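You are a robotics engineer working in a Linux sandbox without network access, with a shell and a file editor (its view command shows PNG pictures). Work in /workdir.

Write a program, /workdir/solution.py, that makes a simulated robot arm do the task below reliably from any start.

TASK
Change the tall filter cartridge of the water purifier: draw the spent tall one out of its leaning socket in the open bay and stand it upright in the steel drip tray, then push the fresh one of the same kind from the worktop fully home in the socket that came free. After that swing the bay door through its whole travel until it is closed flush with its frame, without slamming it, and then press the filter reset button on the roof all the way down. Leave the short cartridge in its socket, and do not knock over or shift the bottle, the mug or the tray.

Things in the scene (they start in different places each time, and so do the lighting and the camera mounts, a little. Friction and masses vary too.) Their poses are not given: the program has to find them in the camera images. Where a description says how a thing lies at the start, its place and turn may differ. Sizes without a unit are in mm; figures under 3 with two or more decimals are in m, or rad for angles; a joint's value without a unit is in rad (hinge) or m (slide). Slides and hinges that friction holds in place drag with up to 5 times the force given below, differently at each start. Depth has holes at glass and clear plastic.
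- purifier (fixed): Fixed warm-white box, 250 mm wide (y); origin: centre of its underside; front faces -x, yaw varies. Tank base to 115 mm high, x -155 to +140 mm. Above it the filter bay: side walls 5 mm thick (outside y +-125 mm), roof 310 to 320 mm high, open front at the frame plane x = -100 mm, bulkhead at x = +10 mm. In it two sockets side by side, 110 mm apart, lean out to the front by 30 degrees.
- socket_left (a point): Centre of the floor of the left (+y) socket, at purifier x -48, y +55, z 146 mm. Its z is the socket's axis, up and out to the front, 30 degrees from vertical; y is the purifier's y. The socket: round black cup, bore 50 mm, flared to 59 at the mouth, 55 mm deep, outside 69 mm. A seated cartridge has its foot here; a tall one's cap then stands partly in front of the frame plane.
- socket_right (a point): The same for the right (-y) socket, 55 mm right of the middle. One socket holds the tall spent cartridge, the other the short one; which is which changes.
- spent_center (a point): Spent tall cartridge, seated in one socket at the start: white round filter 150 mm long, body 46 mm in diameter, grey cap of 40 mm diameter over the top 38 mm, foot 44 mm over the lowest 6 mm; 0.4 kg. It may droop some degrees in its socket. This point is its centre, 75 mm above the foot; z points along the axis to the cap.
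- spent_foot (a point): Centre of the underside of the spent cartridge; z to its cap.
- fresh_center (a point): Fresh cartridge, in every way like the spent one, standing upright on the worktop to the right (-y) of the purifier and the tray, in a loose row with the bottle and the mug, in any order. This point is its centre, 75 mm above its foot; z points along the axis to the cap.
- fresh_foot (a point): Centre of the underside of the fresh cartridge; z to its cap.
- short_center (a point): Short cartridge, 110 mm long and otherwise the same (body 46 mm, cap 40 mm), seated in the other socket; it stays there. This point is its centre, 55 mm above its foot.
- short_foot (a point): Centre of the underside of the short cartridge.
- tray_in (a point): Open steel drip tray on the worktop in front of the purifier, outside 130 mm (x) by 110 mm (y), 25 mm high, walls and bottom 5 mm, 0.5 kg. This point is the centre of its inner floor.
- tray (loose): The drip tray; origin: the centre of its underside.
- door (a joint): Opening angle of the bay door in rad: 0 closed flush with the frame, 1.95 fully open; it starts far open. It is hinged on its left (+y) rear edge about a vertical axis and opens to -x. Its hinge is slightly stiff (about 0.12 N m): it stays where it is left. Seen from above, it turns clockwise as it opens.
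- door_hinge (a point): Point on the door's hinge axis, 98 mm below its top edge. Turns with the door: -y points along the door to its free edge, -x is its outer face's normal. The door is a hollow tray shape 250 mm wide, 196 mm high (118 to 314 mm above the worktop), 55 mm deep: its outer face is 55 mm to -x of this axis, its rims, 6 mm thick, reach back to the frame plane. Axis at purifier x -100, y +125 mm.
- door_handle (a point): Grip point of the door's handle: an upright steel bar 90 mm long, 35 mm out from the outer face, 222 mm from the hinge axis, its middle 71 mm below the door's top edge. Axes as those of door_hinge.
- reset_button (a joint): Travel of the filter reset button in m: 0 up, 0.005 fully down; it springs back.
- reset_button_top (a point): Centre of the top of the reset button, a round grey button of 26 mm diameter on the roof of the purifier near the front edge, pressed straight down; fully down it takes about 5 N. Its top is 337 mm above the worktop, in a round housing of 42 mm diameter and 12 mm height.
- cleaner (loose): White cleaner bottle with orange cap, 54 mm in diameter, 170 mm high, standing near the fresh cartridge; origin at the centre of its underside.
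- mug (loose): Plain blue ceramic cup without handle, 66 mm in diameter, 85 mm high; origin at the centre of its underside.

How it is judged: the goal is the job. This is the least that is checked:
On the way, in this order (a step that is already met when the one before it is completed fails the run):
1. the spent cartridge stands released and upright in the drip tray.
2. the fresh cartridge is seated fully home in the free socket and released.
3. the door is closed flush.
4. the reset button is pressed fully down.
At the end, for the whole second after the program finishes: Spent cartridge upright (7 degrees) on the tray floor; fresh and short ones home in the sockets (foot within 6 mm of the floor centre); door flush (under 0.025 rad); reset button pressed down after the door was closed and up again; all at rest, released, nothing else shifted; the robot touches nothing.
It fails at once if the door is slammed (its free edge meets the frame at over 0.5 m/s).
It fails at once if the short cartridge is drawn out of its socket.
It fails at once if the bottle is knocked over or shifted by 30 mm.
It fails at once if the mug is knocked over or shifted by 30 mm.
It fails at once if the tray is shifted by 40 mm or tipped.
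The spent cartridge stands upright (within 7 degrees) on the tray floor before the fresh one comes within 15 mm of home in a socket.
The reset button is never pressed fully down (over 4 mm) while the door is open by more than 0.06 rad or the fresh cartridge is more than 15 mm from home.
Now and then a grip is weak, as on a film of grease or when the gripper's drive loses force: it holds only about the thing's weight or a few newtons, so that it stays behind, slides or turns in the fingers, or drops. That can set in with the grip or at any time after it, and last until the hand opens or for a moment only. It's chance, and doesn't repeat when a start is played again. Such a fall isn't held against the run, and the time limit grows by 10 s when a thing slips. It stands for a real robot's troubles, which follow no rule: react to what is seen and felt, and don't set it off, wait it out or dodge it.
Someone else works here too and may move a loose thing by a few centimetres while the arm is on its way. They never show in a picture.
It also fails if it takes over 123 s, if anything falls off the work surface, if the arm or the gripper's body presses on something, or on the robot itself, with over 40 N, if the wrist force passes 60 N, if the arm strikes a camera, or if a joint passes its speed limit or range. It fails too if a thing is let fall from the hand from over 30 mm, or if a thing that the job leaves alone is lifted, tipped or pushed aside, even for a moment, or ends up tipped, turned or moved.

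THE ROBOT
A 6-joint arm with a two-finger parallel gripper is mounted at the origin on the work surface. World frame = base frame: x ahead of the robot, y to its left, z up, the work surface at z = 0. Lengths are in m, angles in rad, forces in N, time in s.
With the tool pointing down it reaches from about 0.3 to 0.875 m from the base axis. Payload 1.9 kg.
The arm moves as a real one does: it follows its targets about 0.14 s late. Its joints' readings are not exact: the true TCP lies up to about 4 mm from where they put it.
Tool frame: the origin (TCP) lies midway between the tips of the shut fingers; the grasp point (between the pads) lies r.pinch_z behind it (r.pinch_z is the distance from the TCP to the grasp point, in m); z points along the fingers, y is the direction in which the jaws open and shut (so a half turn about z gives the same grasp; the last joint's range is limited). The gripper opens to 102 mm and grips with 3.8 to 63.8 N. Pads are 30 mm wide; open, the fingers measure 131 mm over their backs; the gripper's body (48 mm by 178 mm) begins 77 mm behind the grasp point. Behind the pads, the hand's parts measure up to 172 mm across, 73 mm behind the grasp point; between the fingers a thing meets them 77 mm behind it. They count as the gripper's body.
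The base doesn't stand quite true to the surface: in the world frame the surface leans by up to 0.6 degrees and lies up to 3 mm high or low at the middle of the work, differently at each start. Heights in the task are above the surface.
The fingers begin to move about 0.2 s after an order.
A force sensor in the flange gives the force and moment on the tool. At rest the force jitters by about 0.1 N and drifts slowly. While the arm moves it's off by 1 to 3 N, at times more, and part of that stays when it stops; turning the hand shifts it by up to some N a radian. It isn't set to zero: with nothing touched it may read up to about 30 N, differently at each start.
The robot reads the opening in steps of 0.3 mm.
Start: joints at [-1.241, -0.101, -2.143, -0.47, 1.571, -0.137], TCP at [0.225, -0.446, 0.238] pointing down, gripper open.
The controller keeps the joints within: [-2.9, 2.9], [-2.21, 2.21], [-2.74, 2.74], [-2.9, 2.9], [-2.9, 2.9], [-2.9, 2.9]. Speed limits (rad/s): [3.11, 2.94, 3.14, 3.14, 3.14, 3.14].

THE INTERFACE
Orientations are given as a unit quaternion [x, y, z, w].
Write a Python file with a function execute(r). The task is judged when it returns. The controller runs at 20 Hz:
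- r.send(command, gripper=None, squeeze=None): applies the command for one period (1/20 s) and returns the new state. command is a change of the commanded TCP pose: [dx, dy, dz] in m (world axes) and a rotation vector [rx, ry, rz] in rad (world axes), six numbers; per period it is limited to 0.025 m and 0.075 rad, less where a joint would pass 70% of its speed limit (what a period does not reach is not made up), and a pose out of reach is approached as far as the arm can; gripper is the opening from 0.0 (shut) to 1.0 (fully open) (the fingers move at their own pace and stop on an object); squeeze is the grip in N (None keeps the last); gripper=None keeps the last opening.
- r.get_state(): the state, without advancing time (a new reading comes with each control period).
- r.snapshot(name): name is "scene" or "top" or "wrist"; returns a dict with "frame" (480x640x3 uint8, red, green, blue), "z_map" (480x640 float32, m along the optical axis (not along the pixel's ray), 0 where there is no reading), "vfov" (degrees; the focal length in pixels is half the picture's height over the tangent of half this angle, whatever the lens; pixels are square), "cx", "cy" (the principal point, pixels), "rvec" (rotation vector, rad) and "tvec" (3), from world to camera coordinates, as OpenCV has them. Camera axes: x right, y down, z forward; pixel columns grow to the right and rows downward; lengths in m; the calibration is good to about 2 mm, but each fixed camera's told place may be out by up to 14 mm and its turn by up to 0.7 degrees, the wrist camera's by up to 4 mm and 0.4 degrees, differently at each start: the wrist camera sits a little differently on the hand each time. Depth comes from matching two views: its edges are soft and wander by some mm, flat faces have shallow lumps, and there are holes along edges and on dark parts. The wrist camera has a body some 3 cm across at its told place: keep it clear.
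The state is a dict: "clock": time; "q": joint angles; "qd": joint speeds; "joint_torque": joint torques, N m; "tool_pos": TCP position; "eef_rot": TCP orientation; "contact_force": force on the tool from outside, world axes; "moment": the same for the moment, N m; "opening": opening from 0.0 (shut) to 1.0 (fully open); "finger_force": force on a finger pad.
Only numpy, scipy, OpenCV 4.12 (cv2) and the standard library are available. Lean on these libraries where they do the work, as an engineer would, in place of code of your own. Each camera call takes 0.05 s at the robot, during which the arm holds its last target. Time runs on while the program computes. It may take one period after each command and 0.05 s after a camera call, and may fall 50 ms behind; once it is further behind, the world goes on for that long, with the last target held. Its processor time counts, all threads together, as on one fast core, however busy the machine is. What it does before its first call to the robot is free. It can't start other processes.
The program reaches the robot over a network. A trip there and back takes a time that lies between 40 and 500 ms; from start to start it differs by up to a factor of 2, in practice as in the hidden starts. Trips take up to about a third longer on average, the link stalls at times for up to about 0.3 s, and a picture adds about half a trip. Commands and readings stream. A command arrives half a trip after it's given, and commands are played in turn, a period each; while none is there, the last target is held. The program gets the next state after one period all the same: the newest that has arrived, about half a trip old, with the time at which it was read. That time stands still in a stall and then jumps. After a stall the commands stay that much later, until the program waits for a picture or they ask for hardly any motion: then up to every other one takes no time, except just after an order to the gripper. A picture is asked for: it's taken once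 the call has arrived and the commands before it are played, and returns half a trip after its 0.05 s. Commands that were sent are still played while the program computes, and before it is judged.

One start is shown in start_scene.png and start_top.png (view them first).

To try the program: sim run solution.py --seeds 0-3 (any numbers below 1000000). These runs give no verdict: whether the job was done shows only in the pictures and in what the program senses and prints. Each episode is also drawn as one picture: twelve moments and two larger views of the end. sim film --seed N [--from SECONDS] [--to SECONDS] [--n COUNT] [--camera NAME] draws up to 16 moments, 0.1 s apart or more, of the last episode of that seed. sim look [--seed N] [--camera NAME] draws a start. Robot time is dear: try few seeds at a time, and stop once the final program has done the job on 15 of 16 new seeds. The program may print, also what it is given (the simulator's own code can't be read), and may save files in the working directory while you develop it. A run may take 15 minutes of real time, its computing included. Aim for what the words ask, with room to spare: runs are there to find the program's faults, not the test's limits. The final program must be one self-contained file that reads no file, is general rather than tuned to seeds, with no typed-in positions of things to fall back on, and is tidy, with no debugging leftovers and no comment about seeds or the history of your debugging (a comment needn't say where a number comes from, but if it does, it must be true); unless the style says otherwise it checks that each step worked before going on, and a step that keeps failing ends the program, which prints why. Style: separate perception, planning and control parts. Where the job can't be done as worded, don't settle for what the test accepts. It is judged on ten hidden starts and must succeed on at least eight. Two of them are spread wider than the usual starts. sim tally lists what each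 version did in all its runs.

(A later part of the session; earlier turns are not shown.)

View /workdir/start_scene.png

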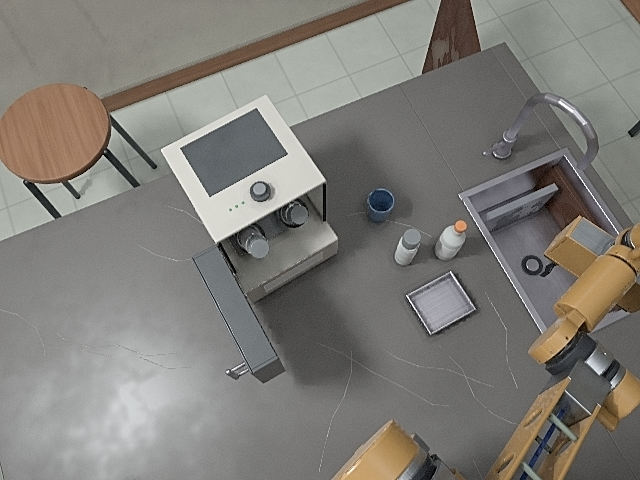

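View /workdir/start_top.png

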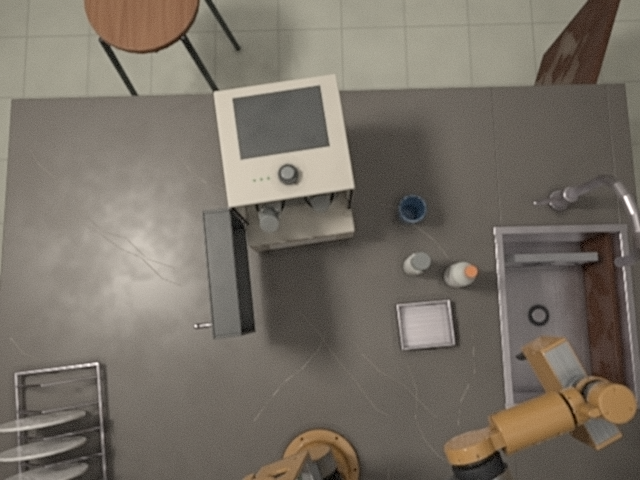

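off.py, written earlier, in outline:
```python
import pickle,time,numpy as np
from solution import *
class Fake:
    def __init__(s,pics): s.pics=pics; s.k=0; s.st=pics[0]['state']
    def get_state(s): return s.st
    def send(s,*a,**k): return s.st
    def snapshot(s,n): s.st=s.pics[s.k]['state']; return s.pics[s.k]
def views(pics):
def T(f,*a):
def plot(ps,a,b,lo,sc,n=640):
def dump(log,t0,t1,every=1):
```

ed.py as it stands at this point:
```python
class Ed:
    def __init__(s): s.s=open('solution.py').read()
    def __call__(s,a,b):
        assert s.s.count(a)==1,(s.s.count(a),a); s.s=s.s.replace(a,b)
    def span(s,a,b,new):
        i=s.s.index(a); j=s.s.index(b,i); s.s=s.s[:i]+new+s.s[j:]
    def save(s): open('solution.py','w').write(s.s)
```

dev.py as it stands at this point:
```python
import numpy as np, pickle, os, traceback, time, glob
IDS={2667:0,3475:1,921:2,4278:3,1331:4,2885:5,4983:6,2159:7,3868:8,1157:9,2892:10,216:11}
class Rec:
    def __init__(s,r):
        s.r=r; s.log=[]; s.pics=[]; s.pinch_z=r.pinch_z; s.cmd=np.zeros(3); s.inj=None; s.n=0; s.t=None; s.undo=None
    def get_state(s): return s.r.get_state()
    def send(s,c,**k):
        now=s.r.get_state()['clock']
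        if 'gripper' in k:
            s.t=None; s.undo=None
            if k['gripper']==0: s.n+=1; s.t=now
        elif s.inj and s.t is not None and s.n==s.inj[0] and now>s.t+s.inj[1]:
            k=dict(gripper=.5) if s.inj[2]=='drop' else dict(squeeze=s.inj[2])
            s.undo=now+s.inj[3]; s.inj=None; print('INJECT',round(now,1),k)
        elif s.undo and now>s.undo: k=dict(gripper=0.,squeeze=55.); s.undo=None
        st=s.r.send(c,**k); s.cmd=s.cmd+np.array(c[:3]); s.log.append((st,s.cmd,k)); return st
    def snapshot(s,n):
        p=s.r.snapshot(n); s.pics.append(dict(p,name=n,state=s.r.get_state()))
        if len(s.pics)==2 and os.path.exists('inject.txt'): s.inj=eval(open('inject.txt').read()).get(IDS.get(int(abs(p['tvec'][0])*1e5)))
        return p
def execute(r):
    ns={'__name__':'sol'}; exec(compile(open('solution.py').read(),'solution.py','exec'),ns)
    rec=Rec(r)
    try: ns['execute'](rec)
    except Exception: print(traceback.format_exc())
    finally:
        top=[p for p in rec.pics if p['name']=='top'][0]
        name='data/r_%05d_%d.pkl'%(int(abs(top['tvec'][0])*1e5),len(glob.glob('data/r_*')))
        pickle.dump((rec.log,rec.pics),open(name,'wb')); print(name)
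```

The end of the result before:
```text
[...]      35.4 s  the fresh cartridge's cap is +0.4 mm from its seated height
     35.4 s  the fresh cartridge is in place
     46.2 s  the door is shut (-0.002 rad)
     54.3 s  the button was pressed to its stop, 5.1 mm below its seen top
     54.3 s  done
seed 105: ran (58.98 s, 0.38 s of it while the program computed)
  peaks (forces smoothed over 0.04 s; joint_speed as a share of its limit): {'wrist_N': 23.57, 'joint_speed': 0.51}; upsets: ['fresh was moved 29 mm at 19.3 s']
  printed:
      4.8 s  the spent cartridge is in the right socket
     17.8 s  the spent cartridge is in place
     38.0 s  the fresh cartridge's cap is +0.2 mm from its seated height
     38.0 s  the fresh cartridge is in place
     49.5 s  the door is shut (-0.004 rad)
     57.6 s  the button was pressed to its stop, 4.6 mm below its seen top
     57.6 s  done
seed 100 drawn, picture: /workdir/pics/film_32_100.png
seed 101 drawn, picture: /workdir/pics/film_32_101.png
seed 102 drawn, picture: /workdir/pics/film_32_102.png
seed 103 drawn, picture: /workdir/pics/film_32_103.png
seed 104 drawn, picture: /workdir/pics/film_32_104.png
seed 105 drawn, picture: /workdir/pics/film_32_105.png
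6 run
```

```bash
cd /workdir; sim run solution.py --seeds 106-110 | grep -v "in place"
```

View /workdir/pics/film_32_105.png

```text
seed 106: ran (60.63 s, 0.35 s of it while the program computed)
  peaks (forces smoothed over 0.04 s; joint_speed as a share of its limit): {'wrist_N': 25.59, 'joint_speed': 0.51}
  printed:
      4.9 s  the spent cartridge is in the right socket
     39.4 s  the fresh cartridge's cap is +0.7 mm from its seated height
     50.2 s  the door is shut (0.002 rad)
     59.2 s  the button was pressed to its stop, 5.9 mm below its seen top
     59.2 s  done
seed 107: ran (61.01 s, 0.38 s of it while the program computed)
  peaks (forces smoothed over 0.04 s; joint_speed as a share of its limit): {'wrist_N': 24.18, 'joint_speed': 0.51}
  printed:
      5.0 s  the spent cartridge is in the right socket
     39.8 s  the fresh cartridge's cap is +0.9 mm from its seated height
     50.2 s  the door is shut (0.000 rad)
     59.5 s  the button was pressed to its stop, 5.5 mm below its seen top
     59.5 s  done
seed 108: ran (58.2 s, 0.35 s of it while the program computed)
  peaks (forces smoothed over 0.04 s; joint_speed as a share of its limit): {'wrist_N': 27.44, 'joint_speed': 0.51}; upsets: ['fresh was moved 27 mm at 12.1 s']
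  printed:
      4.4 s  the spent cartridge is in the left socket
     38.8 s  the fresh cartridge's cap is +0.5 mm from its seated height
     49.1 s  the door is shut (0.000 rad)
     56.8 s  the button was pressed to its stop, 5.0 mm below its seen top
     56.8 s  done
seed 109: ran (59.63 s, 0.33 s of it while the program computed)
  peaks (forces smoothed over 0.04 s; joint_speed as a share of its limit): {'wrist_N': 25.71, 'joint_speed': 0.51}
  printed:
      4.8 s  the spent cartridge is in the left socket
     38.6 s  the fresh cartridge's cap is +1.1 mm from its seated height
     49.0 s  the door is shut (-0.002 rad)
     58.2 s  the button was pressed to its stop, 6.1 mm below its seen top
     58.2 s  done
seed 110: ran (55.48 s, 0.39 s of it while the program computed)
  peaks (forces smoothed over 0.04 s; joint_speed as a share of its limit): {'wrist_N': 19.85, 'joint_speed': 0.51}
  printed:
      4.6 s  the spent cartridge is in the right socket
     35.7 s  the fresh cartridge's cap is +0.8 mm from its seated height
     45.8 s  the door is shut (0.000 rad)
     54.1 s  the button was pressed to its stop, 6.0 mm below its seen top
     54.1 s  done
seed 106 drawn, picture: /workdir/pics/film_37_106.png
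seed 107 drawn, picture: /workdir/pics/film_37_107.png
seed 108 drawn, picture: /workdir/pics/film_37_108.png
seed 109 drawn, picture: /workdir/pics/film_37_109.png
seed 110 drawn, picture: /workdir/pics/film_37_110.png
5 run
```

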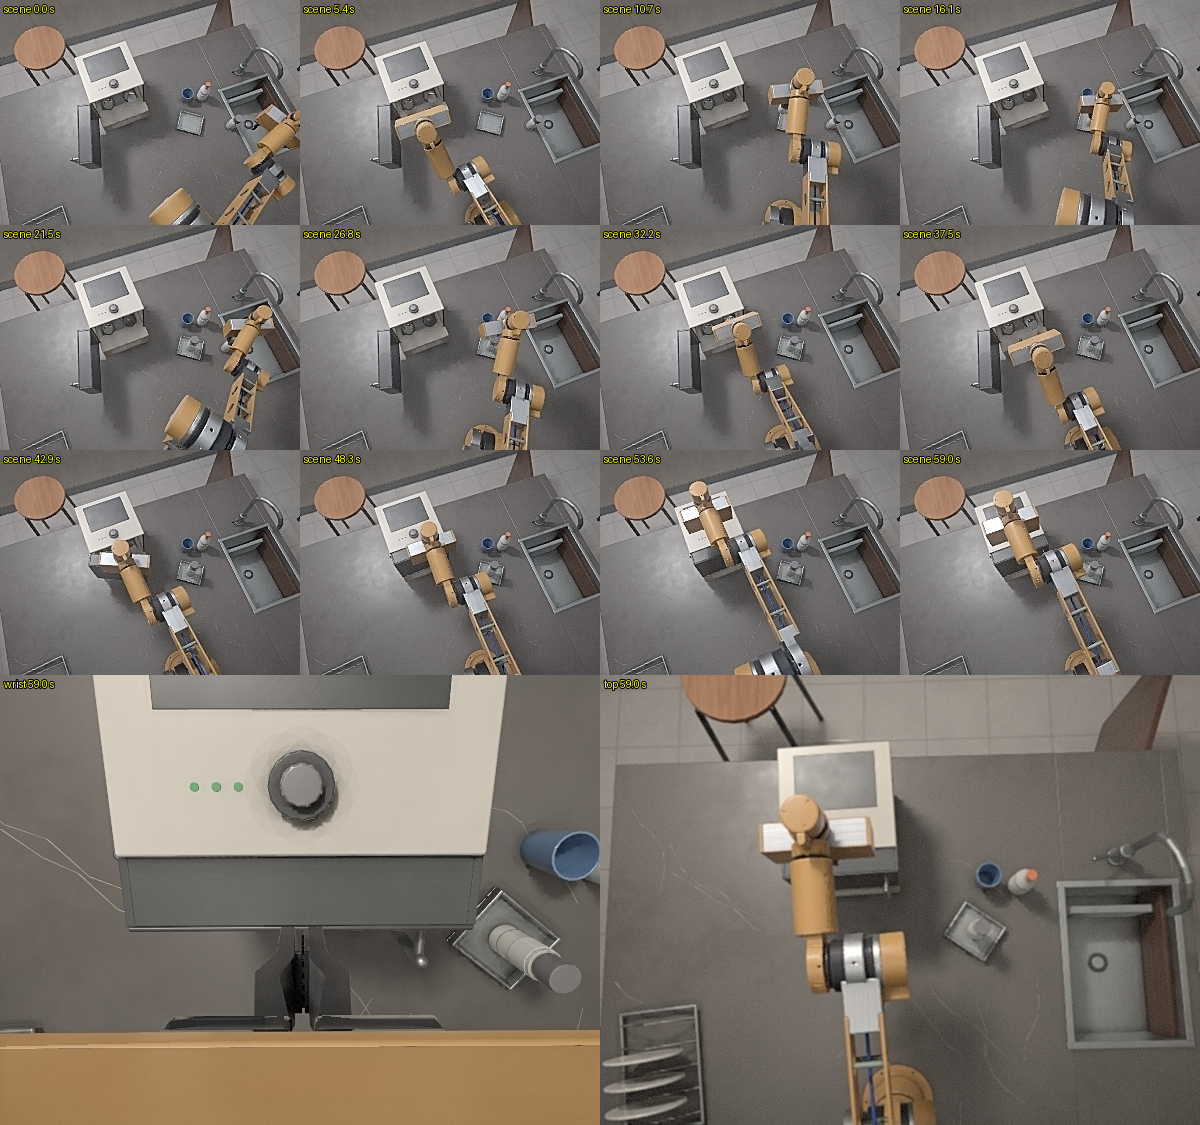

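```bash
cd /workdir; echo "{0:(2,3.45,'drop',.25),10:(2,9.3,'drop',.04),11:(2,2.6,3.8,99)}" > inject.txt; sim run dev.py --seeds 0,10,11
```

```text
seed 0: ran (93.64 s, 0.57 s of it while the program computed)
  peaks (forces smoothed over 0.04 s; joint_speed as a share of its limit): {'wrist_N': 29.18, 'joint_speed': 0.5}
  printed:
      5.1 s  the spent cartridge is in the right socket
     18.2 s  the spent cartridge is in place
    INJECT 25.6 {'gripper': 0.5}
     26.6 s  fresh cartridge: the cartridge slipped out of the fingers
     43.0 s  fresh cartridge: it sits askew in the fingers
     72.0 s  the fresh cartridge's cap is +0.5 mm from its seated height
     72.0 s  the fresh cartridge is in place
     83.8 s  the door is shut (-0.004 rad)
     92.1 s  the button was pressed to its stop, 4.8 mm below its seen top
     92.1 s  done
    data/r_02667_23.pkl
seed 10: ran (79.75 s, 0.42 s of it while the program computed)
  peaks (forces smoothed over 0.04 s; joint_speed as a share of its limit): {'wrist_N': 57.11, 'joint_speed': 0.51}
  printed:
      4.6 s  the spent cartridge is in the right socket
     17.5 s  the spent cartridge is in place
    INJECT 30.9 {'gripper': 0.5}
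     32.0 s  fresh cartridge: the hand met something on its way
     58.5 s  the fresh cartridge's cap is +0.4 mm from its seated height
     58.5 s  the fresh cartridge is in place
     69.9 s  the door is shut (-0.004 rad)
     78.3 s  the button was pressed to its stop, 4.6 mm below its seen top
     78.3 s  done
    data/r_02892_21.pkl
seed 11: ran (85.67 s, 0.44 s of it while the program computed)
  peaks (forces smoothed over 0.04 s; joint_speed as a share of its limit): {'wrist_N': 24.73, 'joint_speed': 0.5}
  printed:
      5.4 s  the spent cartridge is in the right socket
     20.1 s  the spent cartridge is in place
    INJECT 27.1 {'squeeze': 3.8}
     30.9 s  fresh cartridge: it sits askew in the fingers
     62.2 s  the fresh cartridge's cap is +0.5 mm from its seated height
     62.2 s  the fresh cartridge is in place
     74.5 s  the door is shut (-0.004 rad)
     84.1 s  the button was pressed to its stop, 5.1 mm below its seen top
     84.1 s  done
    data/r_00216_22.pkl
seed 0 drawn, picture: /workdir/pics/film_40_0.png
seed 10 drawn, picture: /workdir/pics/film_40_10.png
seed 11 drawn, picture: /workdir/pics/film_40_11.png
3 run
```

```bash
cd /workdir; python3 -c "
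from off import *
log,pics=pickle.load(open('data/r_02892_21.pkl','rb')); dump(log,30.8,33.2,2)"
```

```text
30.85 [584.9  -9.5 289.1] [  5.6   0.  -11.3] [ 5.7 17.3  9.3] [-0.31  1.27 -0.42] 39.6 18.0 
30.95 [586.2  -9.7 286.8] [  6.1   0.  -12.1] [ 5.6 17.8  8.8] [-0.32  1.27 -0.43] 39.6 18.0 
31.05 [587.8  -9.7 283.6] [  6.3   0.  -11.9] [ 5.4 17.7  8.7] [-0.32  1.27 -0.44] 39.6 18.0 {'gripper': 0.0, 'squeeze': 55.0}
31.14 [589.3  -9.8 280.6] [  6.5  -0.  -11.9] [ 6.3 17.9  8.3] [-0.32  1.25 -0.42] 39.6 18.0 
31.23 [590.9 -10.  277.8] [  6.7  -0.  -12.1] [ 5.8 17.7  8. ] [-0.3   1.24 -0.43] 39.6 18.0 
31.34 [592.7 -10.1 274.9] [  6.6  -0.  -12.3] [ 6.2 17.7  8.8] [-0.3   1.26 -0.42] 39.3 55.0 
31.44 [594.7 -10.3 272.6] [  6.3   0.  -12.9] [ 6.1 17.2 11.4] [-0.32  0.84 -0.41] 44.0 0.0 
31.53 [596.5 -10.4 270.4] [  5.7   0.1 -12.9] [ 6.3 16.9  9.2] [-0.3   0.83 -0.41] 38.0 54.9 
31.64 [599.5 -10.6 270.2] [  3.5   0.2 -14. ] [-3.6 19.1 29.9] [-0.11  0.94 -0.32] 37.6 54.9 
31.73 [602.6 -10.7 271.6] [ -0.5   0.3 -11.4] [-10.2  19.8  41.6] [ 0.02  0.99 -0.26] 37.6 54.9 
31.84 [605.8 -10.9 273.1] [-4.8  0.4 -8.9] [-16.6  20.5  55. ] [ 0.05  0.95 -0.27] 37.6 54.9 
31.89 [607.1 -11.  273.6] [-7.1  0.5 -5.4] [-18.7  20.   59.1] [-0.02  0.87 -0.31] 37.6 54.9 
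32.05 [608.6 -11.2 274.3] [-9.5  0.7 -3.5] [-12.6  18.9  51.8] [-0.18  0.44 -0.38] 37.6 55.0 
32.12 [607.5 -11.1 273.9] [-10.1   0.7   0.1] [-8.3 18.7 41.7] [-0.27  0.6  -0.41] 37.6 55.0 
32.23 [605.1 -10.8 272.9] [-10.8   0.6   6.7] [-2.4 17.3 27.3] [-0.39  0.92 -0.45] 37.6 54.8 
32.34 [601.9 -10.5 271.7] [-12.3   0.6  16. ] [ 4.8 16.  10.4] [-0.57  1.13 -0.55] 37.6 54.7 
32.44 [599.6 -10.2 271.3] [-15.    0.7  25. ] [ 6.1 17.1  8. ] [-0.29  1.03 -0.42] 37.6 54.7 
32.55 [597.3 -10.3 274. ] [-17.7   1.1  30.9] [ 6.7 17.5  7.3] [-0.29  1.03 -0.41] 37.6 54.7 
32.63 [594.6 -10.4 278.7] [-20.3   1.6  34.9] [ 6.6 17.8  7.5] [-0.3   1.06 -0.42] 37.6 54.7 
32.68 [592.5 -10.4 282.6] [-28.7   2.3  39.8] [ 6.7 17.6  7.8] [-0.31  1.12 -0.43] 37.6 54.7 
32.83 [585.5 -10.  296.4] [-38.4   3.   34.9] [ 6.8 16.9  7.7] [-0.29  1.21 -0.4 ] 37.6 54.6 
32.91 [581.7  -9.7 303.1] [-56.6   4.9  35.6] [ 6.9 17.1  8.1] [-0.28  1.26 -0.42] 37.6 54.6 
33.00 [578.3  -9.4 310.6] [-76.    9.1  31.6] [ 6.  16.7  8.4] [-0.28  1.19 -0.4 ] 37.6 54.6 
33.14 [569.1  -8.8 316.8] [-87.3  14.9  26. ] [ 5.7 18.1  7.7] [-0.29  1.21 -0.43] 37.6 54.6
```

```bash
cd /workdir; sed -i 's/k=dict(gripper=0.,squeeze=55.)/k=dict(gripper=0.)/' dev.py; echo "{10:(2,9.45,'drop',.04)}" > inject.txt; sim run dev.py --seeds 10; python3 -c "
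from off import *
import glob,os
log,pics=pickle.load(open(max(glob.glob('data/r_*'),key=os.path.getmtime),'rb')); dump(log,31,33.2,3)"
```

```text
seed 10: ran (56.4 s, 0.41 s of it while the program computed)
  peaks (forces smoothed over 0.04 s; joint_speed as a share of its limit): {'wrist_N': 34.37, 'joint_speed': 0.51}
  printed:
      4.6 s  the spent cartridge is in the right socket
     17.5 s  the spent cartridge is in place
    INJECT 31.1 {'gripper': 0.5}
     35.0 s  the fresh cartridge's cap is +0.6 mm from its seated height
     35.0 s  the fresh cartridge is in place
     46.5 s  the door is shut (-0.004 rad)
     54.9 s  the button was pressed to its stop, 4.6 mm below its seen top
     54.9 s  done
    data/r_02892_24.pkl
seed 10 drawn, picture: /workdir/pics/film_41_10.png
1 run
31.09 [589.9 -10.2 285. ] [  5.5   0.2 -14.5] [ 3.8 17.8 17.1] [-0.39  0.65 -0.46] 39.6 18.0 
31.23 [592.2 -10.3 280.5] [  5.8   0.1 -14.5] [ 3.9 17.8 16.5] [-0.36  0.61 -0.46] 39.6 18.0 
31.38 [595.  -10.6 276.7] [  5.6   0.2 -15.3] [ 6.9 18.  11.2] [-0.38  0.88 -0.43] 39.6 18.6 
31.53 [596.1 -10.4 268.5] [  6.5  -0.  -10.7] [ 6.  16.7  8.7] [-0.33  0.94 -0.43] 39.6 18.0 
31.69 [599.4 -10.7 264.9] [ 4.2  0.2 -8.7] [ 7.  17.9  9.7] [-0.33  0.85 -0.42] 38.6 17.9 
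31.84 [603.3 -11.  264.7] [ 0.4  0.5 -8.6] [-5.7 18.8 31.1] [-0.25  1.33 -0.4 ] 38.6 18.0 
31.99 [606.2 -11.3 265.8] [-2.5  0.8 -9.7] [-10.2  18.2  39.9] [-0.31  1.22 -0.44] 38.6 18.0 
32.12 [607.1 -11.4 266.1] [ -3.4   0.9 -10. ] [-9.5 18.6 39.8] [-0.3   0.95 -0.43] 38.6 18.1 
32.29 [607.2 -11.4 266.1] [ -3.5   0.9 -10. ] [-9.3 18.5 39.8] [-0.31  1.   -0.43] 38.6 18.0 
32.44 [607.2 -11.4 266.1] [ -3.5   0.9 -10.1] [-10.3  18.2  40.4] [-0.3   1.09 -0.43] 38.0 54.8 
32.60 [607.2 -11.4 266.2] [ -3.5   0.9 -10.1] [-10.5  18.1  40.5] [-0.34  1.12 -0.44] 38.0 54.7 
32.68 [605.8 -11.2 261.9] [-2.1  0.7 -5.9] [ 5.9 18.  10.8] [-0.32  0.9  -0.41] 46.0 0.0 
32.88 [604.4 -11.  257.4] [-1.   0.4 -0.7] [ 5.9 17.2 11.9] [-0.34  0.86 -0.42] 65.6 0.0 
33.00 [604.2 -11.  257. ] [-4.   0.6  5.4] [ 5.7 17.1 12. ] [-0.36  0.86 -0.41] 66.0 0.0 
33.18 [603.9 -11.  256.6] [-10.1   1.1  16.9] [ 5.6 17.  11.7] [-0.35  0.85 -0.42] 66.0 0.0
```

```bash
cd /workdir; rm -f inject.txt; sim run solution.py --seeds 111-115 | grep -v "in place"; sim tally; grep -n -i "dbg\|seed\|open(" solution.py; python3 - <<'E'
import cv2,glob,numpy as np
I=[cv2.resize(cv2.imread(glob.glob('pics/film_*_%d.png'%s)[0])[675:,:600],(480,360)) for s in range(100,116)]
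cv2.imwrite('pics/ends.png',np.vstack([np.hstack(I[k:k+4]) for k in range(0,16,4)]))
E
```

View /workdir/pics/ends.png

```text
seed 111: ran (61.34 s, 0.34 s of it while the program computed)
  peaks (forces smoothed over 0.04 s; joint_speed as a share of its limit): {'wrist_N': 25.16, 'joint_speed': 0.51}
  printed:
      4.6 s  the spent cartridge is in the left socket
      8.8 s  the grip is weak or empty
     40.6 s  the fresh cartridge's cap is +0.7 mm from its seated height
     51.5 s  the door is shut (-0.004 rad)
     59.9 s  the button was pressed to its stop, 5.6 mm below its seen top
     59.9 s  done
seed 112: ran (61.04 s, 0.38 s of it while the program computed)
  peaks (forces smoothed over 0.04 s; joint_speed as a share of its limit): {'wrist_N': 28.01, 'joint_speed': 0.5}
  printed:
      5.1 s  the spent cartridge is in the right socket
     39.5 s  the fresh cartridge's cap is +0.7 mm from its seated height
     50.7 s  the door is shut (-0.002 rad)
     59.6 s  the button was pressed to its stop, 5.2 mm below its seen top
     59.6 s  done
seed 113: ran (60.76 s, 0.33 s of it while the program computed)
  peaks (forces smoothed over 0.04 s; joint_speed as a share of its limit): {'wrist_N': 23.46, 'joint_speed': 0.51}
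  printed:
      4.9 s  the spent cartridge is in the left socket
     38.9 s  the fresh cartridge's cap is +0.8 mm from its seated height
     50.2 s  the door is shut (-0.004 rad)
     59.3 s  the button was pressed to its stop, 5.5 mm below its seen top
     59.3 s  done
seed 114: ran (62.21 s, 0.33 s of it while the program computed)
  peaks (forces smoothed over 0.04 s; joint_speed as a share of its limit): {'wrist_N': 21.6, 'joint_speed': 0.51}
  printed:
      5.0 s  the spent cartridge is in the left socket
     39.8 s  the fresh cartridge's cap is +0.5 mm from its seated height
     51.4 s  the door is shut (-0.002 rad)
     60.7 s  the button was pressed to its stop, 5.0 mm below its seen top
     60.7 s  done
seed 115: ran (62.43 s, 0.36 s of it while the program computed)
  peaks (forces smoothed over 0.04 s; joint_speed as a share of its limit): {'wrist_N': 27.09, 'joint_speed': 0.51}
  printed:
      5.2 s  the spent cartridge is in the left socket
     40.7 s  the fresh cartridge's cap is +0.7 mm from its seated height
     51.4 s  the door is shut (-0.002 rad)
     61.0 s  the button was pressed to its stop, 5.5 mm below its seen top
     61.0 s  done
seed 111 drawn, picture: /workdir/pics/film_46_111.png
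seed 112 drawn, picture: /workdir/pics/film_46_112.png
seed 113 drawn, picture: /workdir/pics/film_46_113.png
seed 114 drawn, picture: /workdir/pics/film_46_114.png
seed 115 drawn, picture: /workdir/pics/film_46_115.png
5 run
version 1, grab.py: 4 runs, on seeds 0-3; peak wrist force 0 N, highest fall 0 mm, largest shift of a thing to be left alone 0 mm
version 2, explore.py: 1 runs, on seeds 0; peak wrist force 1 N, highest fall 0 mm, largest shift of a thing to be left alone 0 mm
version 3, dev.py: 13 runs, on seeds 0-11; peak wrist force 48 N, highest fall 0 mm, largest shift of a thing to be left alone 0 mm
version 4, dev.py: 11 runs, on seeds 0,4-11; peak wrist force 57 N, highest fall 174 mm, largest shift of a thing to be left alone 85 mm
version 5, solution.py as it stands: 16 runs, on seeds 100-115; peak wrist force 30 N, highest fall 0 mm, largest shift of a thing to be left alone 0 mm
version 6, dev.py: 1 runs, on seeds 10; peak wrist force 34 N, highest fall 5 mm, largest shift of a thing to be left alone 0 mm
```

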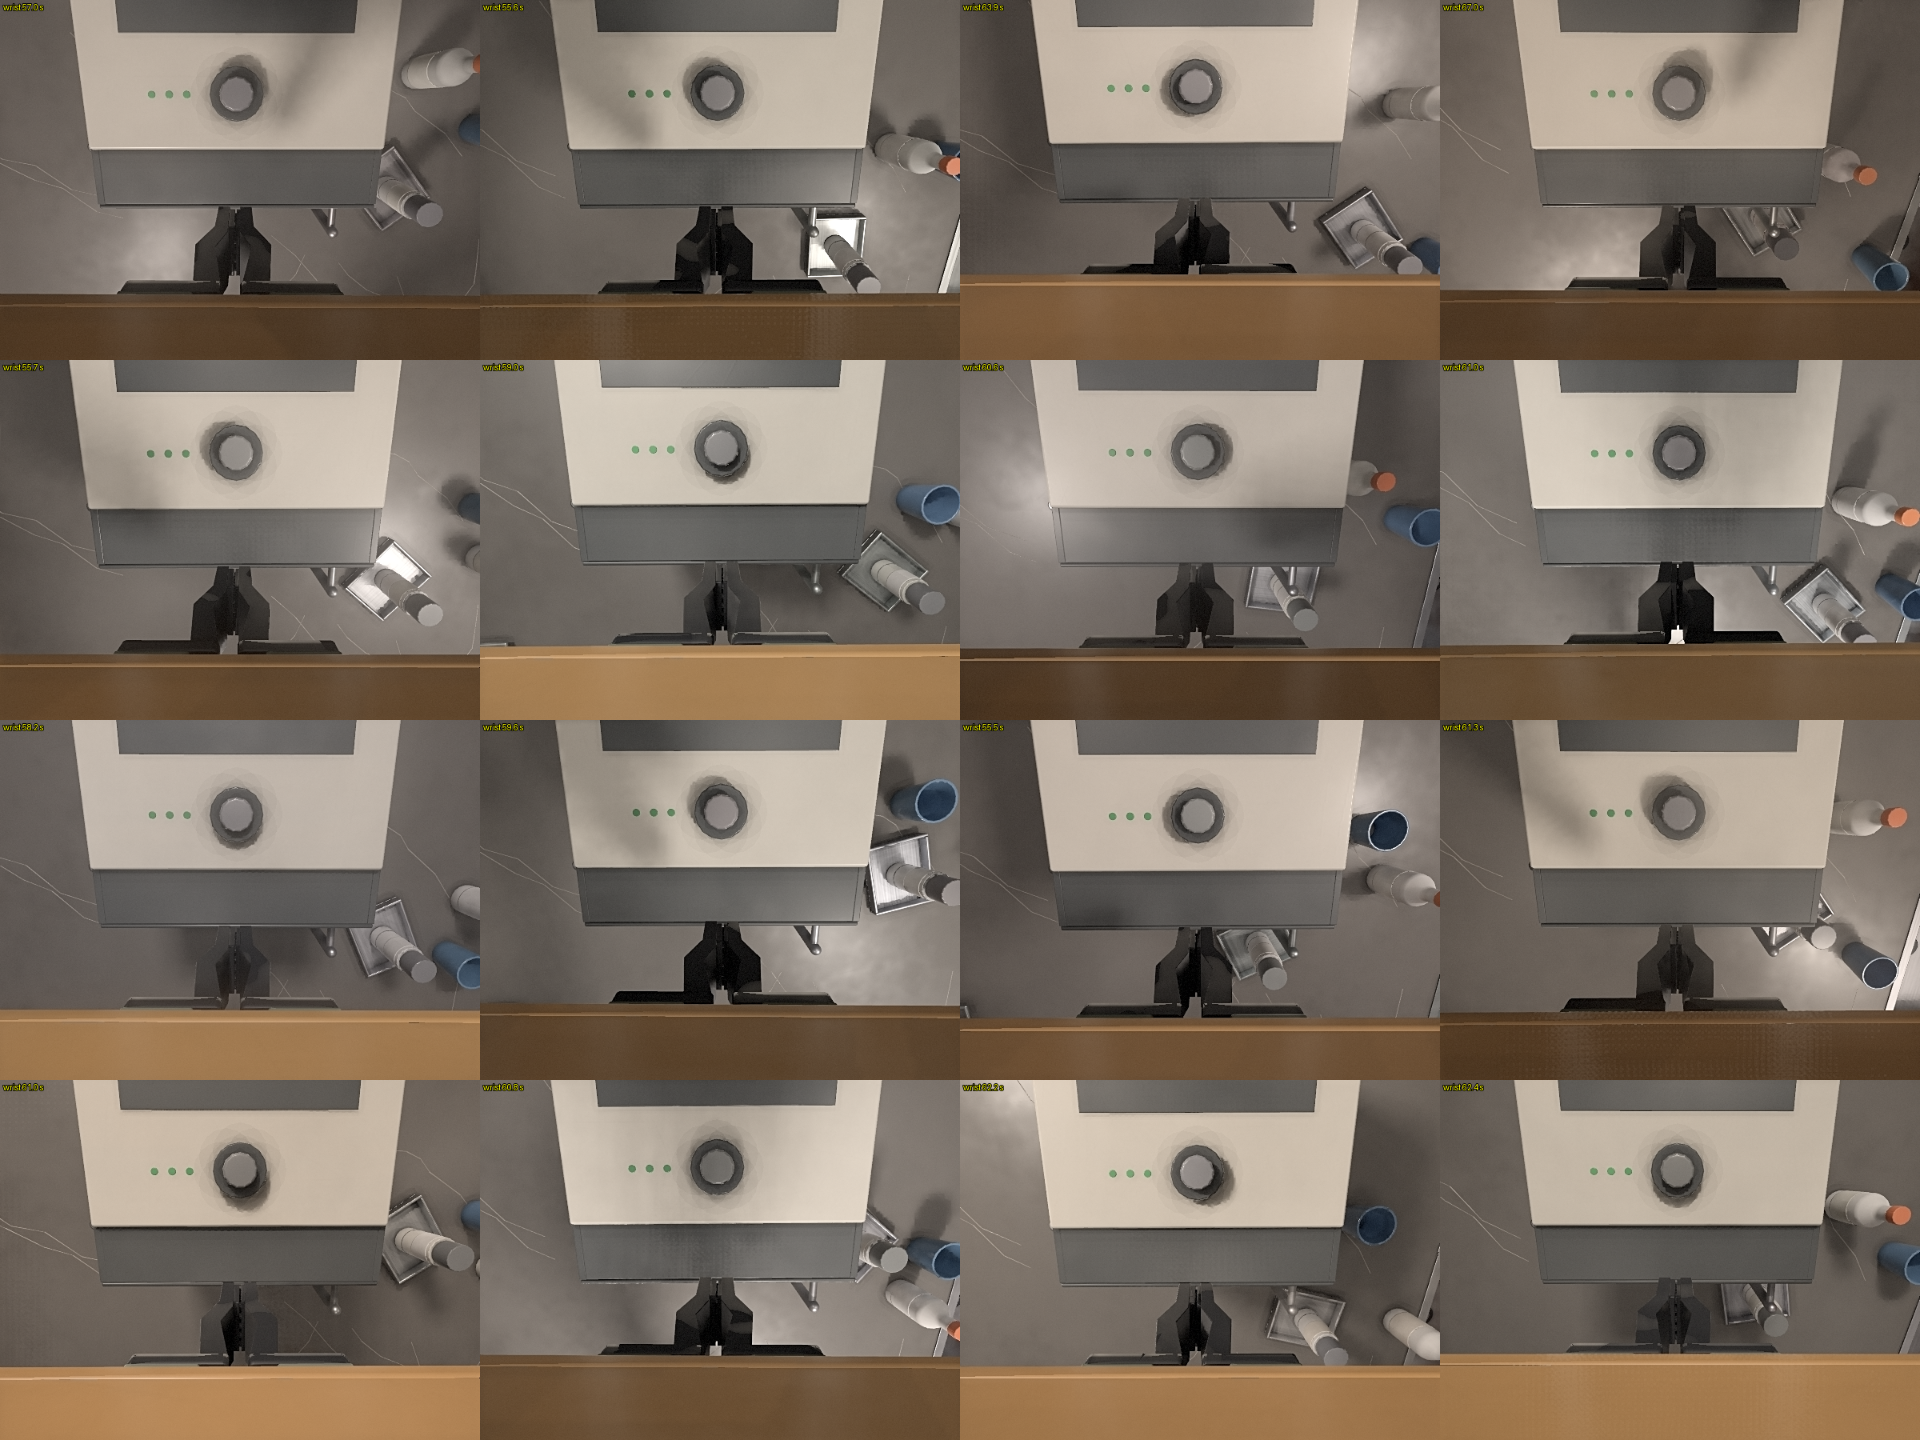

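```bash
cd /workdir; cat > t12.py <<'E'
from off import *
import glob
for k in range(13,24):
    f=glob.glob('data/r_*_%d.pkl'%k)[0]; log,pics=pickle.load(open(f,'rb')); V=views(pics)
    tr={'mug':[],'bottle':[],'tray':[]}
    for v,p in zip(V,pics):
        if p['name']!='wrist': continue
        c=v.colours.astype(float); t=round(p['state']['clock']); ok=(v.points[:,1]>-.5)&(v.points[:,0]>.2)&(v.points[:,0]<.8)
        m=v.points[ok&(c[:,2]>1.35*c[:,0]+8)&(v.height>.03)&(v.height<.1)]
        b=v.points[ok&(c[:,0]>1.5*c[:,2]+10)&(c[:,0]>1.25*c[:,1])&(v.height>.14)&(v.height<.18)]
        if len(m)>60: tr['mug'].append((t,np.median(m[:,:2],0)))
        if len(b)>25: tr['bottle'].append((t,np.median(b[:,:2],0)))
        y=find_tray(v)
        if y is not None: tr['tray'].append((t,y[:2]))
    print(f)
    for n,l in tr.items(): print('   ',n,[(t,int(np.linalg.norm(x-l[0][1])*1e3)) for t,x in l])
E
python3 t12.py
```

```text
data/r_02885_13.pkl
    mug [(1, 0), (3, 40), (14, 42), (15, 38)]
    bottle [(3, 0), (5, 11), (12, 14), (14, 3)]
    tray [(3, 0), (12, 3), (14, 1), (15, 0)]
data/r_02159_14.pkl
    mug [(3, 0), (5, 15), (16, 10), (20, 22)]
    bottle [(3, 0), (16, 2), (26, 10), (28, 12)]
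    tray [(1, 0), (3, 4), (5, 8), (16, 8), (20, 8), (28, 6)]
data/r_01331_15.pkl
    mug [(3, 0), (19, 36), (21, 39), (24, 37)]
    bottle [(3, 0), (11, 5), (18, 6)]
    tray [(3, 0), (5, 4), (11, 2), (13, 1), (18, 1), (19, 2), (37, 4), (49, 6), (57, 7)]
data/r_04983_16.pkl
    mug [(3, 0), (11, 21), (13, 41), (18, 33), (30, 4)]
    bottle [(3, 0), (5, 7), (11, 3), (55, 6)]
    tray [(3, 0), (5, 2), (11, 1), (13, 1), (18, 1), (19, 1), (21, 1), (24, 1), (30, 5), (32, 5), (37, 5), (55, 2), (67, 3), (76, 3)]
data/r_02885_17.pkl
    mug [(1, 0), (3, 40), (14, 39), (29, 48), (35, 42)]
    bottle [(3, 0), (5, 11), (12, 13), (29, 4), (35, 3), (37, 7), (38, 7), (41, 7), (55, 11)]
    tray [(3, 0), (12, 3), (14, 2), (29, 1), (30, 1), (35, 1), (37, 1), (38, 1), (41, 1), (55, 3), (65, 5), (74, 5)]
data/r_02159_18.pkl
    mug [(3, 0), (5, 14), (12, 2), (29, 8), (31, 6), (36, 7), (46, 17), (56, 15)]
    bottle [(3, 0), (12, 5), (29, 4), (36, 6), (37, 5), (39, 9)]
    tray [(1, 0), (3, 4), (5, 8), (12, 5), (13, 5), (27, 4), (29, 6), (31, 5), (36, 6), (37, 3), (56, 9), (69, 10), (77, 9)]
data/r_03868_19.pkl
    mug [(3, 0), (11, 13), (17, 24), (31, 2)]
    bottle [(3, 0), (11, 4), (59, 9)]
    tray [(3, 0), (11, 1), (13, 2), (17, 2), (31, 2), (33, 6), (43, 4), (52, 4), (53, 4), (56, 5)]
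data/r_01157_20.pkl
    mug [(0, 0), (12, 50), (17, 50), (19, 32), (20, 38), (31, 47), (80, 49), (88, 49)]
    bottle [(3, 0), (4, 5), (8, 7), (11, 5), (12, 4), (17, 4), (18, 6), (27, 5), (29, 4), (59, 5), (69, 4), (80, 11), (88, 10)]
    tray [(3, 0), (11, 2), (12, 2), (17, 2), (18, 0), (19, 1), (20, 1), (23, 1), (31, 4), (88, 7)]
data/r_02892_21.pkl
    mug [(1, 0), (3, 45), (11, 49), (13, 50), (17, 50), (20, 30), (21, 30), (70, 52), (78, 51)]
    bottle [(3, 0), (5, 5), (11, 5), (13, 2), (17, 4), (27, 6), (49, 5), (59, 5), (70, 10), (78, 9)]
    tray [(3, 0), (11, 2), (13, 1), (17, 1), (35, 4), (36, 4), (41, 4), (42, 4), (43, 4), (46, 4)]
data/r_00216_22.pkl
    mug [(3, 0), (5, 27), (9, 22), (13, 18), (20, 30), (22, 29), (24, 30), (27, 31), (31, 31), (34, 21), (41, 33), (51, 30), (62, 28), (74, 33), (84, 33)]
    bottle [(3, 0), (13, 4), (15, 4), (20, 4)]
    tray [(1, 0), (3, 1), (13, 3), (15, 4), (20, 4), (34, 7), (41, 6), (74, 8), (84, 8)]
data/r_02667_23.pkl
    mug [(3, 0), (12, 12), (13, 41), (18, 35), (20, 33), (22, 34), (25, 34)]
    bottle [(3, 0), (5, 6), (12, 0), (31, 6), (33, 12), (43, 86), (46, 1792)]
    tray [(1, 0), (3, 2), (5, 14), (12, 2), (13, 3), (18, 3), (20, 1), (22, 2), (25, 2), (28, 8), (43, 12), (72, 10), (84, 11), (92, 11)]
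```

```bash
cd /workdir; sim film --seed 0 --from 33 --to 47 --n 16; cat > t13.py <<'E'
from off import *
log,pics=pickle.load(open('data/r_02667_23.pkl','rb')); sheet(pics[12:20],cols=4)
dump(log,34,44,6)
E
python3 t13.py
```

View /workdir/pics/a.png

```text
picture: /workdir/pics/part_2_0.png
34.02 [ 656.3 -105.7   39. ] [-0.2  0.3 -0.5] [ 11.5   7.  -14.6] [-0.49 -0.06 -0.08] 56.0 0.0 
34.30 [ 656.4 -105.7   39.1] [ 0.   1.7 -2.5] [ 11.9   7.1 -14.5] [-0.48 -0.06 -0.08] 56.0 0.0 
34.62 [ 656.4 -105.    38. ] [ 0.1  1.7 -2.4] [ 11.7   7.5 -14.2] [-0.47 -0.08 -0.08] 56.0 0.0 
34.92 [ 656.5 -103.7   36.1] [ 0.4  2.1 -3. ] [ 12.5   7.3 -14.4] [-0.48 -0.07 -0.09] 56.0 0.0 
35.23 [ 656.9 -102.2   33.8] [ 0.3  1.5 -2.1] [ 12.    7.3 -14.9] [-0.49 -0.06 -0.08] 56.0 0.0 
35.48 [ 657.1 -101.7   33.1] [ 0.3  2.1 -3. ] [ 11.4   7.3 -15. ] [-0.49 -0.06 -0.08] 56.0 0.0 
35.83 [657.2 -99.7  30.1] [ 0.5  1.5 -2.1] [ 11.2   7.5 -14.8] [-0.48 -0.05 -0.08] 56.0 0.0 
36.11 [657.7 -99.4  29.8] [ 0.1  1.9 -2.8] [ 11.4   7.3 -14.1] [-0.47 -0.07 -0.08] 56.0 0.0 
36.42 [657.7 -97.5  26.9] [ 0.5  1.8 -2.6] [ 11.5   7.8 -15.1] [-0.48 -0.05 -0.07] 56.0 0.0 
36.72 [658.3 -96.8  26. ] [ 0.1  1.7 -2.5] [ 11.3   7.5 -14.8] [-0.47 -0.05 -0.08] 56.0 0.0 
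36.99 [658.2 -95.5  24. ] [ 0.5  2.  -2.9] [ 12.4   7.7 -14.6] [-0.48 -0.07 -0.09] 56.0 0.0 
37.33 [658.8 -94.4  22.1] [ 0.1  1.6 -2.1] [ 11.5   4.4 -12.7] [-0.64  0.07  0.02] 56.0 1.2 
37.62 [659.1 -94.2  21.3] [-0.   2.3 -2.6] [ 9.3  0.6 -9.7] [-0.82  0.43  0.34] 56.0 3.1 
37.92 [659.6 -94.   19.9] [-0.5  2.3 -1.4] [ 7.9 -3.3 -5.1] [-0.92  0.69  0.54] 56.0 5.3 
38.23 [659.7 -94.1  19.8] [-0.6  2.3 -1.3] [ 6.9 -3.3 -4.8] [-0.91  0.79  0.63] 56.0 5.4 
38.50 [658.7 -93.2  18.3] [0.2 0.8 2. ] [ 9.2 -1.2 -8.8] [-1.27  0.4   0.31] 40.0 9.7 
38.82 [658.7 -93.2  18.2] [-1.  -5.6 21.6] [ 11.2  -0.4 -14. ] [-1.72  0.11  0.02] 40.0 10.9 
39.11 [657.9 -93.7  27.1] [ -2.9 -16.7  36.6] [ 11.6   8.9 -16.6] [-0.53 -0.03 -0.05] 39.6 6.6 
39.40 [ 656.1 -102.6   50.7] [ -4.6 -24.   34.1] [ 12.6   8.3 -16.7] [-0.45 -0.1  -0.08] 39.3 6.5 
39.71 [ 653.5 -118.    74.6] [ -6.4 -28.6  27.5] [ 13.6   8.8 -17.5] [-0.38 -0.11 -0.09] 39.0 6.4 
40.02 [ 649.4 -136.8   94.3] [ -7.4 -32.8  20.7] [ 12.7   9.5 -17.2] [-0.27 -0.14 -0.08] 39.0 6.3 
40.32 [ 644.7 -158.5  109.4] [ -8.3 -36.2  13.3] [ 12.4  10.1 -17.4] [-0.16 -0.18 -0.04] 38.6 6.4 
40.60 [ 639.7 -181.2  119.4] [ -9.  -39.4   6.2] [ 12.9  10.7 -16.9] [-0.   -0.23 -0.03] 38.6 6.4 
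40.92 [ 633.6 -208.9  125.3] [ -7.9 -33.9  -0.7] [ 12.6  10.2 -15.8] [ 0.21 -0.36 -0.  ] 38.6 6.5 
41.23 [ 627.6 -234.6  125.7] [ -2.7 -11.8  -1.3] [ 13.3   9.8 -16.4] [ 0.15 -0.39  0.03] 38.6 6.5 
41.52 [ 624.9 -246.   124.3] [ 0.  -0.4  0.1] [ 12.8  10.  -18.2] [ 0.08 -0.39  0.06] 38.6 6.4 {'gripper': 0.0, 'squeeze': 55.0}
41.81 [ 624.9 -246.5  124.4] [ 0.   0.1 -0. ] [ 13.2   9.5 -20. ] [-0.11 -0.56  0.08] 37.0 54.6 
42.12 [ 624.9 -246.5  124.4] [ 0.1  0.1 10.7] [ 13.3   9.3 -20.2] [-0.13 -0.53  0.08] 37.0 54.6 
42.42 [ 624.4 -246.3  128.2] [ 0.5 -0.1 11.2] [ 12.    8.5 -21.4] [-0.15 -0.1   0.02] 37.0 54.7 
43.21 [ 625.  -246.5  139.7] [ 0.2 -0.  11.7] [ 12.5   8.6 -21.8] [-0.15 -0.15  0.03] 37.0 54.7 
43.50 [ 624.3 -246.1  140.5] [ 1.4 -0.8 82.7] [ 12.7   8.9 -22.7] [-0.18 -0.13  0.02] 37.0 54.7 
43.83 [ 625.4 -246.9  193.7] [ -1.5   1.8 111.4] [ 12.3   8.7 -22. ] [-0.15 -0.12  0.03] 37.0 54.7
```

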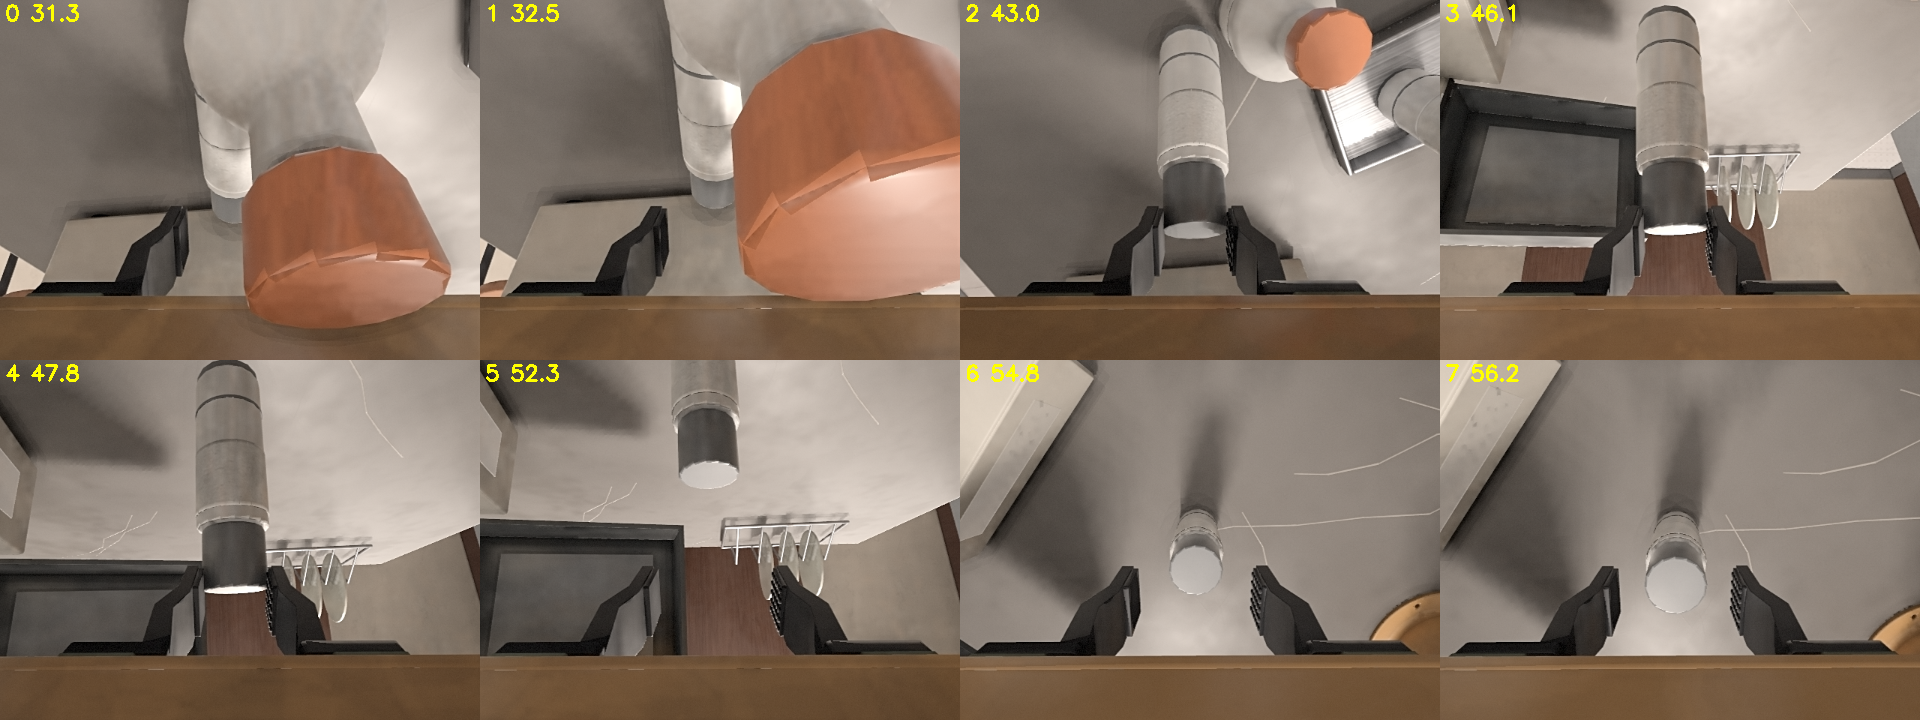

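```bash
cd /workdir; cp solution.py v5.py; python3 - <<'E'
from ed import Ed
e=Ed()
e('''        room = np.array([self.clearance(run, opening) for run in q])
        if room.max() < 0:''','''        room = np.array([self.clearance(filled_in(run), opening) for run in q])
        if room.max() < 0:''')
e('''def body_spheres(''','''def filled_in(q):
    """Rows of joint angles with more between them, so that nothing is swept through unchecked."""
    steps = np.linspace(q[:-1], q[1:], 6, endpoint=False, axis=1)
    return np.vstack([steps.reshape(-1, 6), q[-1]])


def body_spheres(''')
e('''    spheres += [(0.074, 0, -0.171, 0.025), (0, 0, -0.19, 0.045),''','''    spheres += [(x, 0, -0.171, 0.030) for x in (0.04, 0.074)]
    spheres += [(0, 0, -0.19, 0.045),''')
e("shares ** 2 / 2) @ grasp.R","shares ** 2) @ grasp.R")
e('''            cartridge, support = fit_cartridge(view.points[view.height > 0.028], cartridge, (0.025, 0.008, 0.004))
''','''            points = view.points[(view.height > 0.028) & ~in_purifier(self.purifier, view.points)]
            cartridge, support = fit_cartridge(points, cartridge, (0.025, 0.008, 0.004))
''')
e("(0, 0.3), (0, -0.3), (0, -0.6)):","(0, 0.3), (0, -0.3),\n                       (0, -0.5), (0.4, -0.4), (-0.4, -0.4)):")
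e.save()
E
cat > t14.py <<'E'
from off import *
import glob
for k in (23,13,14,17,18,19,20):
    log,pics=pickle.load(open(glob.glob('data/r_*_%d.pkl'%k)[0],'rb')); V=views(pics); F=refine_purifier(V[3],find_purifier(V[1]))
    for i,v in enumerate(V):
        if i>4 and abs(v.tool.p[2]-.39)<.01 and v.tool.z[2]<-.95 and (l:=find_lying(v)):
            c=l[0]; t=v.things(); O=Obstacles(F,find_door_angle(V[3],F),t[c.distance(t)>.008]); t0=time.process_time()
            print(k,i,F.local(c.top),c.axis)
            for d in (0,.45,.9): print('   ',d,[int(1e3*O.clearance(filled_in(np.array([joints_at(p) for p in r])),NARROW)) for r in lying_grasps(c,d)])
            t0=time.process_time()
            try: r=plan_raising(c,O,downward(c.top,bearing(c.top))); print('    plan',r[3].z,round(time.process_time()-t0,2))
            except Failure as x: print('   ',x)
            break
E
python3 t14.py
```

```text
23 11 [-0.0308 -0.1445  0.021 ] [ 0.2143  0.9767 -0.0091]
    0 [-30, -27, -30, -28, -30, -30, -30, -16, -36, -36, -55, -55, -17, 17, 17, 18, -7, 9, 7, 9]
    0.45 [-30, -27, -30, -28, -30, -30, -30, -16, -36, -36, -55, -55, -17, 17, 17, 18, -7, 9, 7, 9]
    0.9 [-30, -27, -30, -28, -30, -30, -30, -21, -36, -36, -55, -55, -30, 7, -30, 7, -30, 7, -30, 7]
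    plan [ 0.1011  0.4605 -0.8819] 0.05
13 7 [-0.3673 -0.0514  0.0203] [-0.9918 -0.1275  0.0025]
    0 [-1000, -1000, -1000, -1000, -1000, -7, -1000, -7, -1000, -7, -1000, -1000, -1000, -7, -1000, -7, -1000, -7, -1000, -17]
    0.45 [-1000, -1000, -1000, -1000, -1000, 14, -1000, 8, -1000, -5, -1000, -1000, -1000, 21, -1000, 20, -1000, 7, -1000, -17]
    0.9 [-1000, -1000, -1000, -1000, -1000, -1000, -1000, 8, -1000, -5, -1000, -1000, -1000, 21, -1000, 20, -1000, 7, -1000, -17]
    plan [ 0.0292 -0.2457 -0.9689] 0.03
17 6 [-0.3752 -0.0888  0.021 ] [-0.949  -0.3152 -0.0013]
    0 [-1000, -1000, 15, 11, -1000, -1000, 8, 8, -1000, -1000, -1000, -1000, 22, 11, 21, 11, 8, 8, -1000, 1]
    0.45 [-1000, -1000, 15, 15, -1000, -1000, 8, 8, -1000, -1000, -1000, -1000, 22, 22, 21, 21, 8, 8, -1000, 1]
    0.9 [-1000, -1000, 15, 15, -1000, -1000, 8, 8, -1000, -1000, -1000, -1000, 18, 18, 18, 18, 8, 8, -1000, 1]
    plan [-0.2793 -0.0928 -0.9557] 0.02
18 6 [-0.4476 -0.4977  0.0212] [-0.4716 -0.8818 -0.0029]
    0 [12, 12, 10, 10, 2, 2, 3, 3, -1000, -1000, 12, 12, 12, 12, 12, 12, -4, -4, -1000, -1000]
    0.45 [19, 19, 10, 10, 10, 10, 3, 3, -1000, -1000, 17, 17, 17, 17, 16, 16, -4, -4, -1000, -1000]
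    0.9 [19, 19, 10, 10, 10, 10, 3, 3, -1000, -1000, 17, 17, 17, 17, 16, 16, -4, -4, -1000, -1000]
    plan [ 0.1407  0.263  -0.9545] 0.03
19 13 [-0.3586 -0.0157  0.0225] [-0.9962  0.0871  0.0094]
    0 [-1000, -1000, -1000, -1000, -1000, -14, -1000, -1000, -1000, -24, -1000, -1000, -1000, -14, -1000, -14, -1000, -14, -1000, -14]
    0.45 [-1000, -1000, -1000, -1000, -1000, 13, -1000, -1000, -1000, -24, -1000, -1000, -1000, 20, -1000, 14, -1000, -6, -1000, 6]
    0.9 [-1000, -1000, -1000, -1000, -1000, 13, -1000, -1000, -1000, -24, -1000, -1000, -1000, 20, -1000, 14, -1000, -6, -1000, 6]
    plan [-0.0306 -0.2457 -0.9689] 0.04
20 14 [-0.3361 -0.0495  0.0228] [ 0.9958  0.0918 -0.0001]
    0 [-1000, -1000, -1000, -1000, -1000, -1000, -1000, -1000, -1000, -1000, -1000, -1000, -1000, -1000, -1000, -1000, -1000, -1000, -1000, -1000]
    0.45 [-1000, -1000, -1000, -1000, -1000, -1000, -1000, -1000, -1000, -1000, -1000, -1000, -1000, -1000, -1000, -1000, -1000, -1000, -1000, -1000]
    0.9 [3, 3, -1000, -1000, 3, 3, -1000, -1000, 3, 3, 4, 4, -1000, -1000, -1000, -1000, -1000, -1000, -1000, -1000]
    plan [-0.2944 -0.0271 -0.9553] 0.04
```

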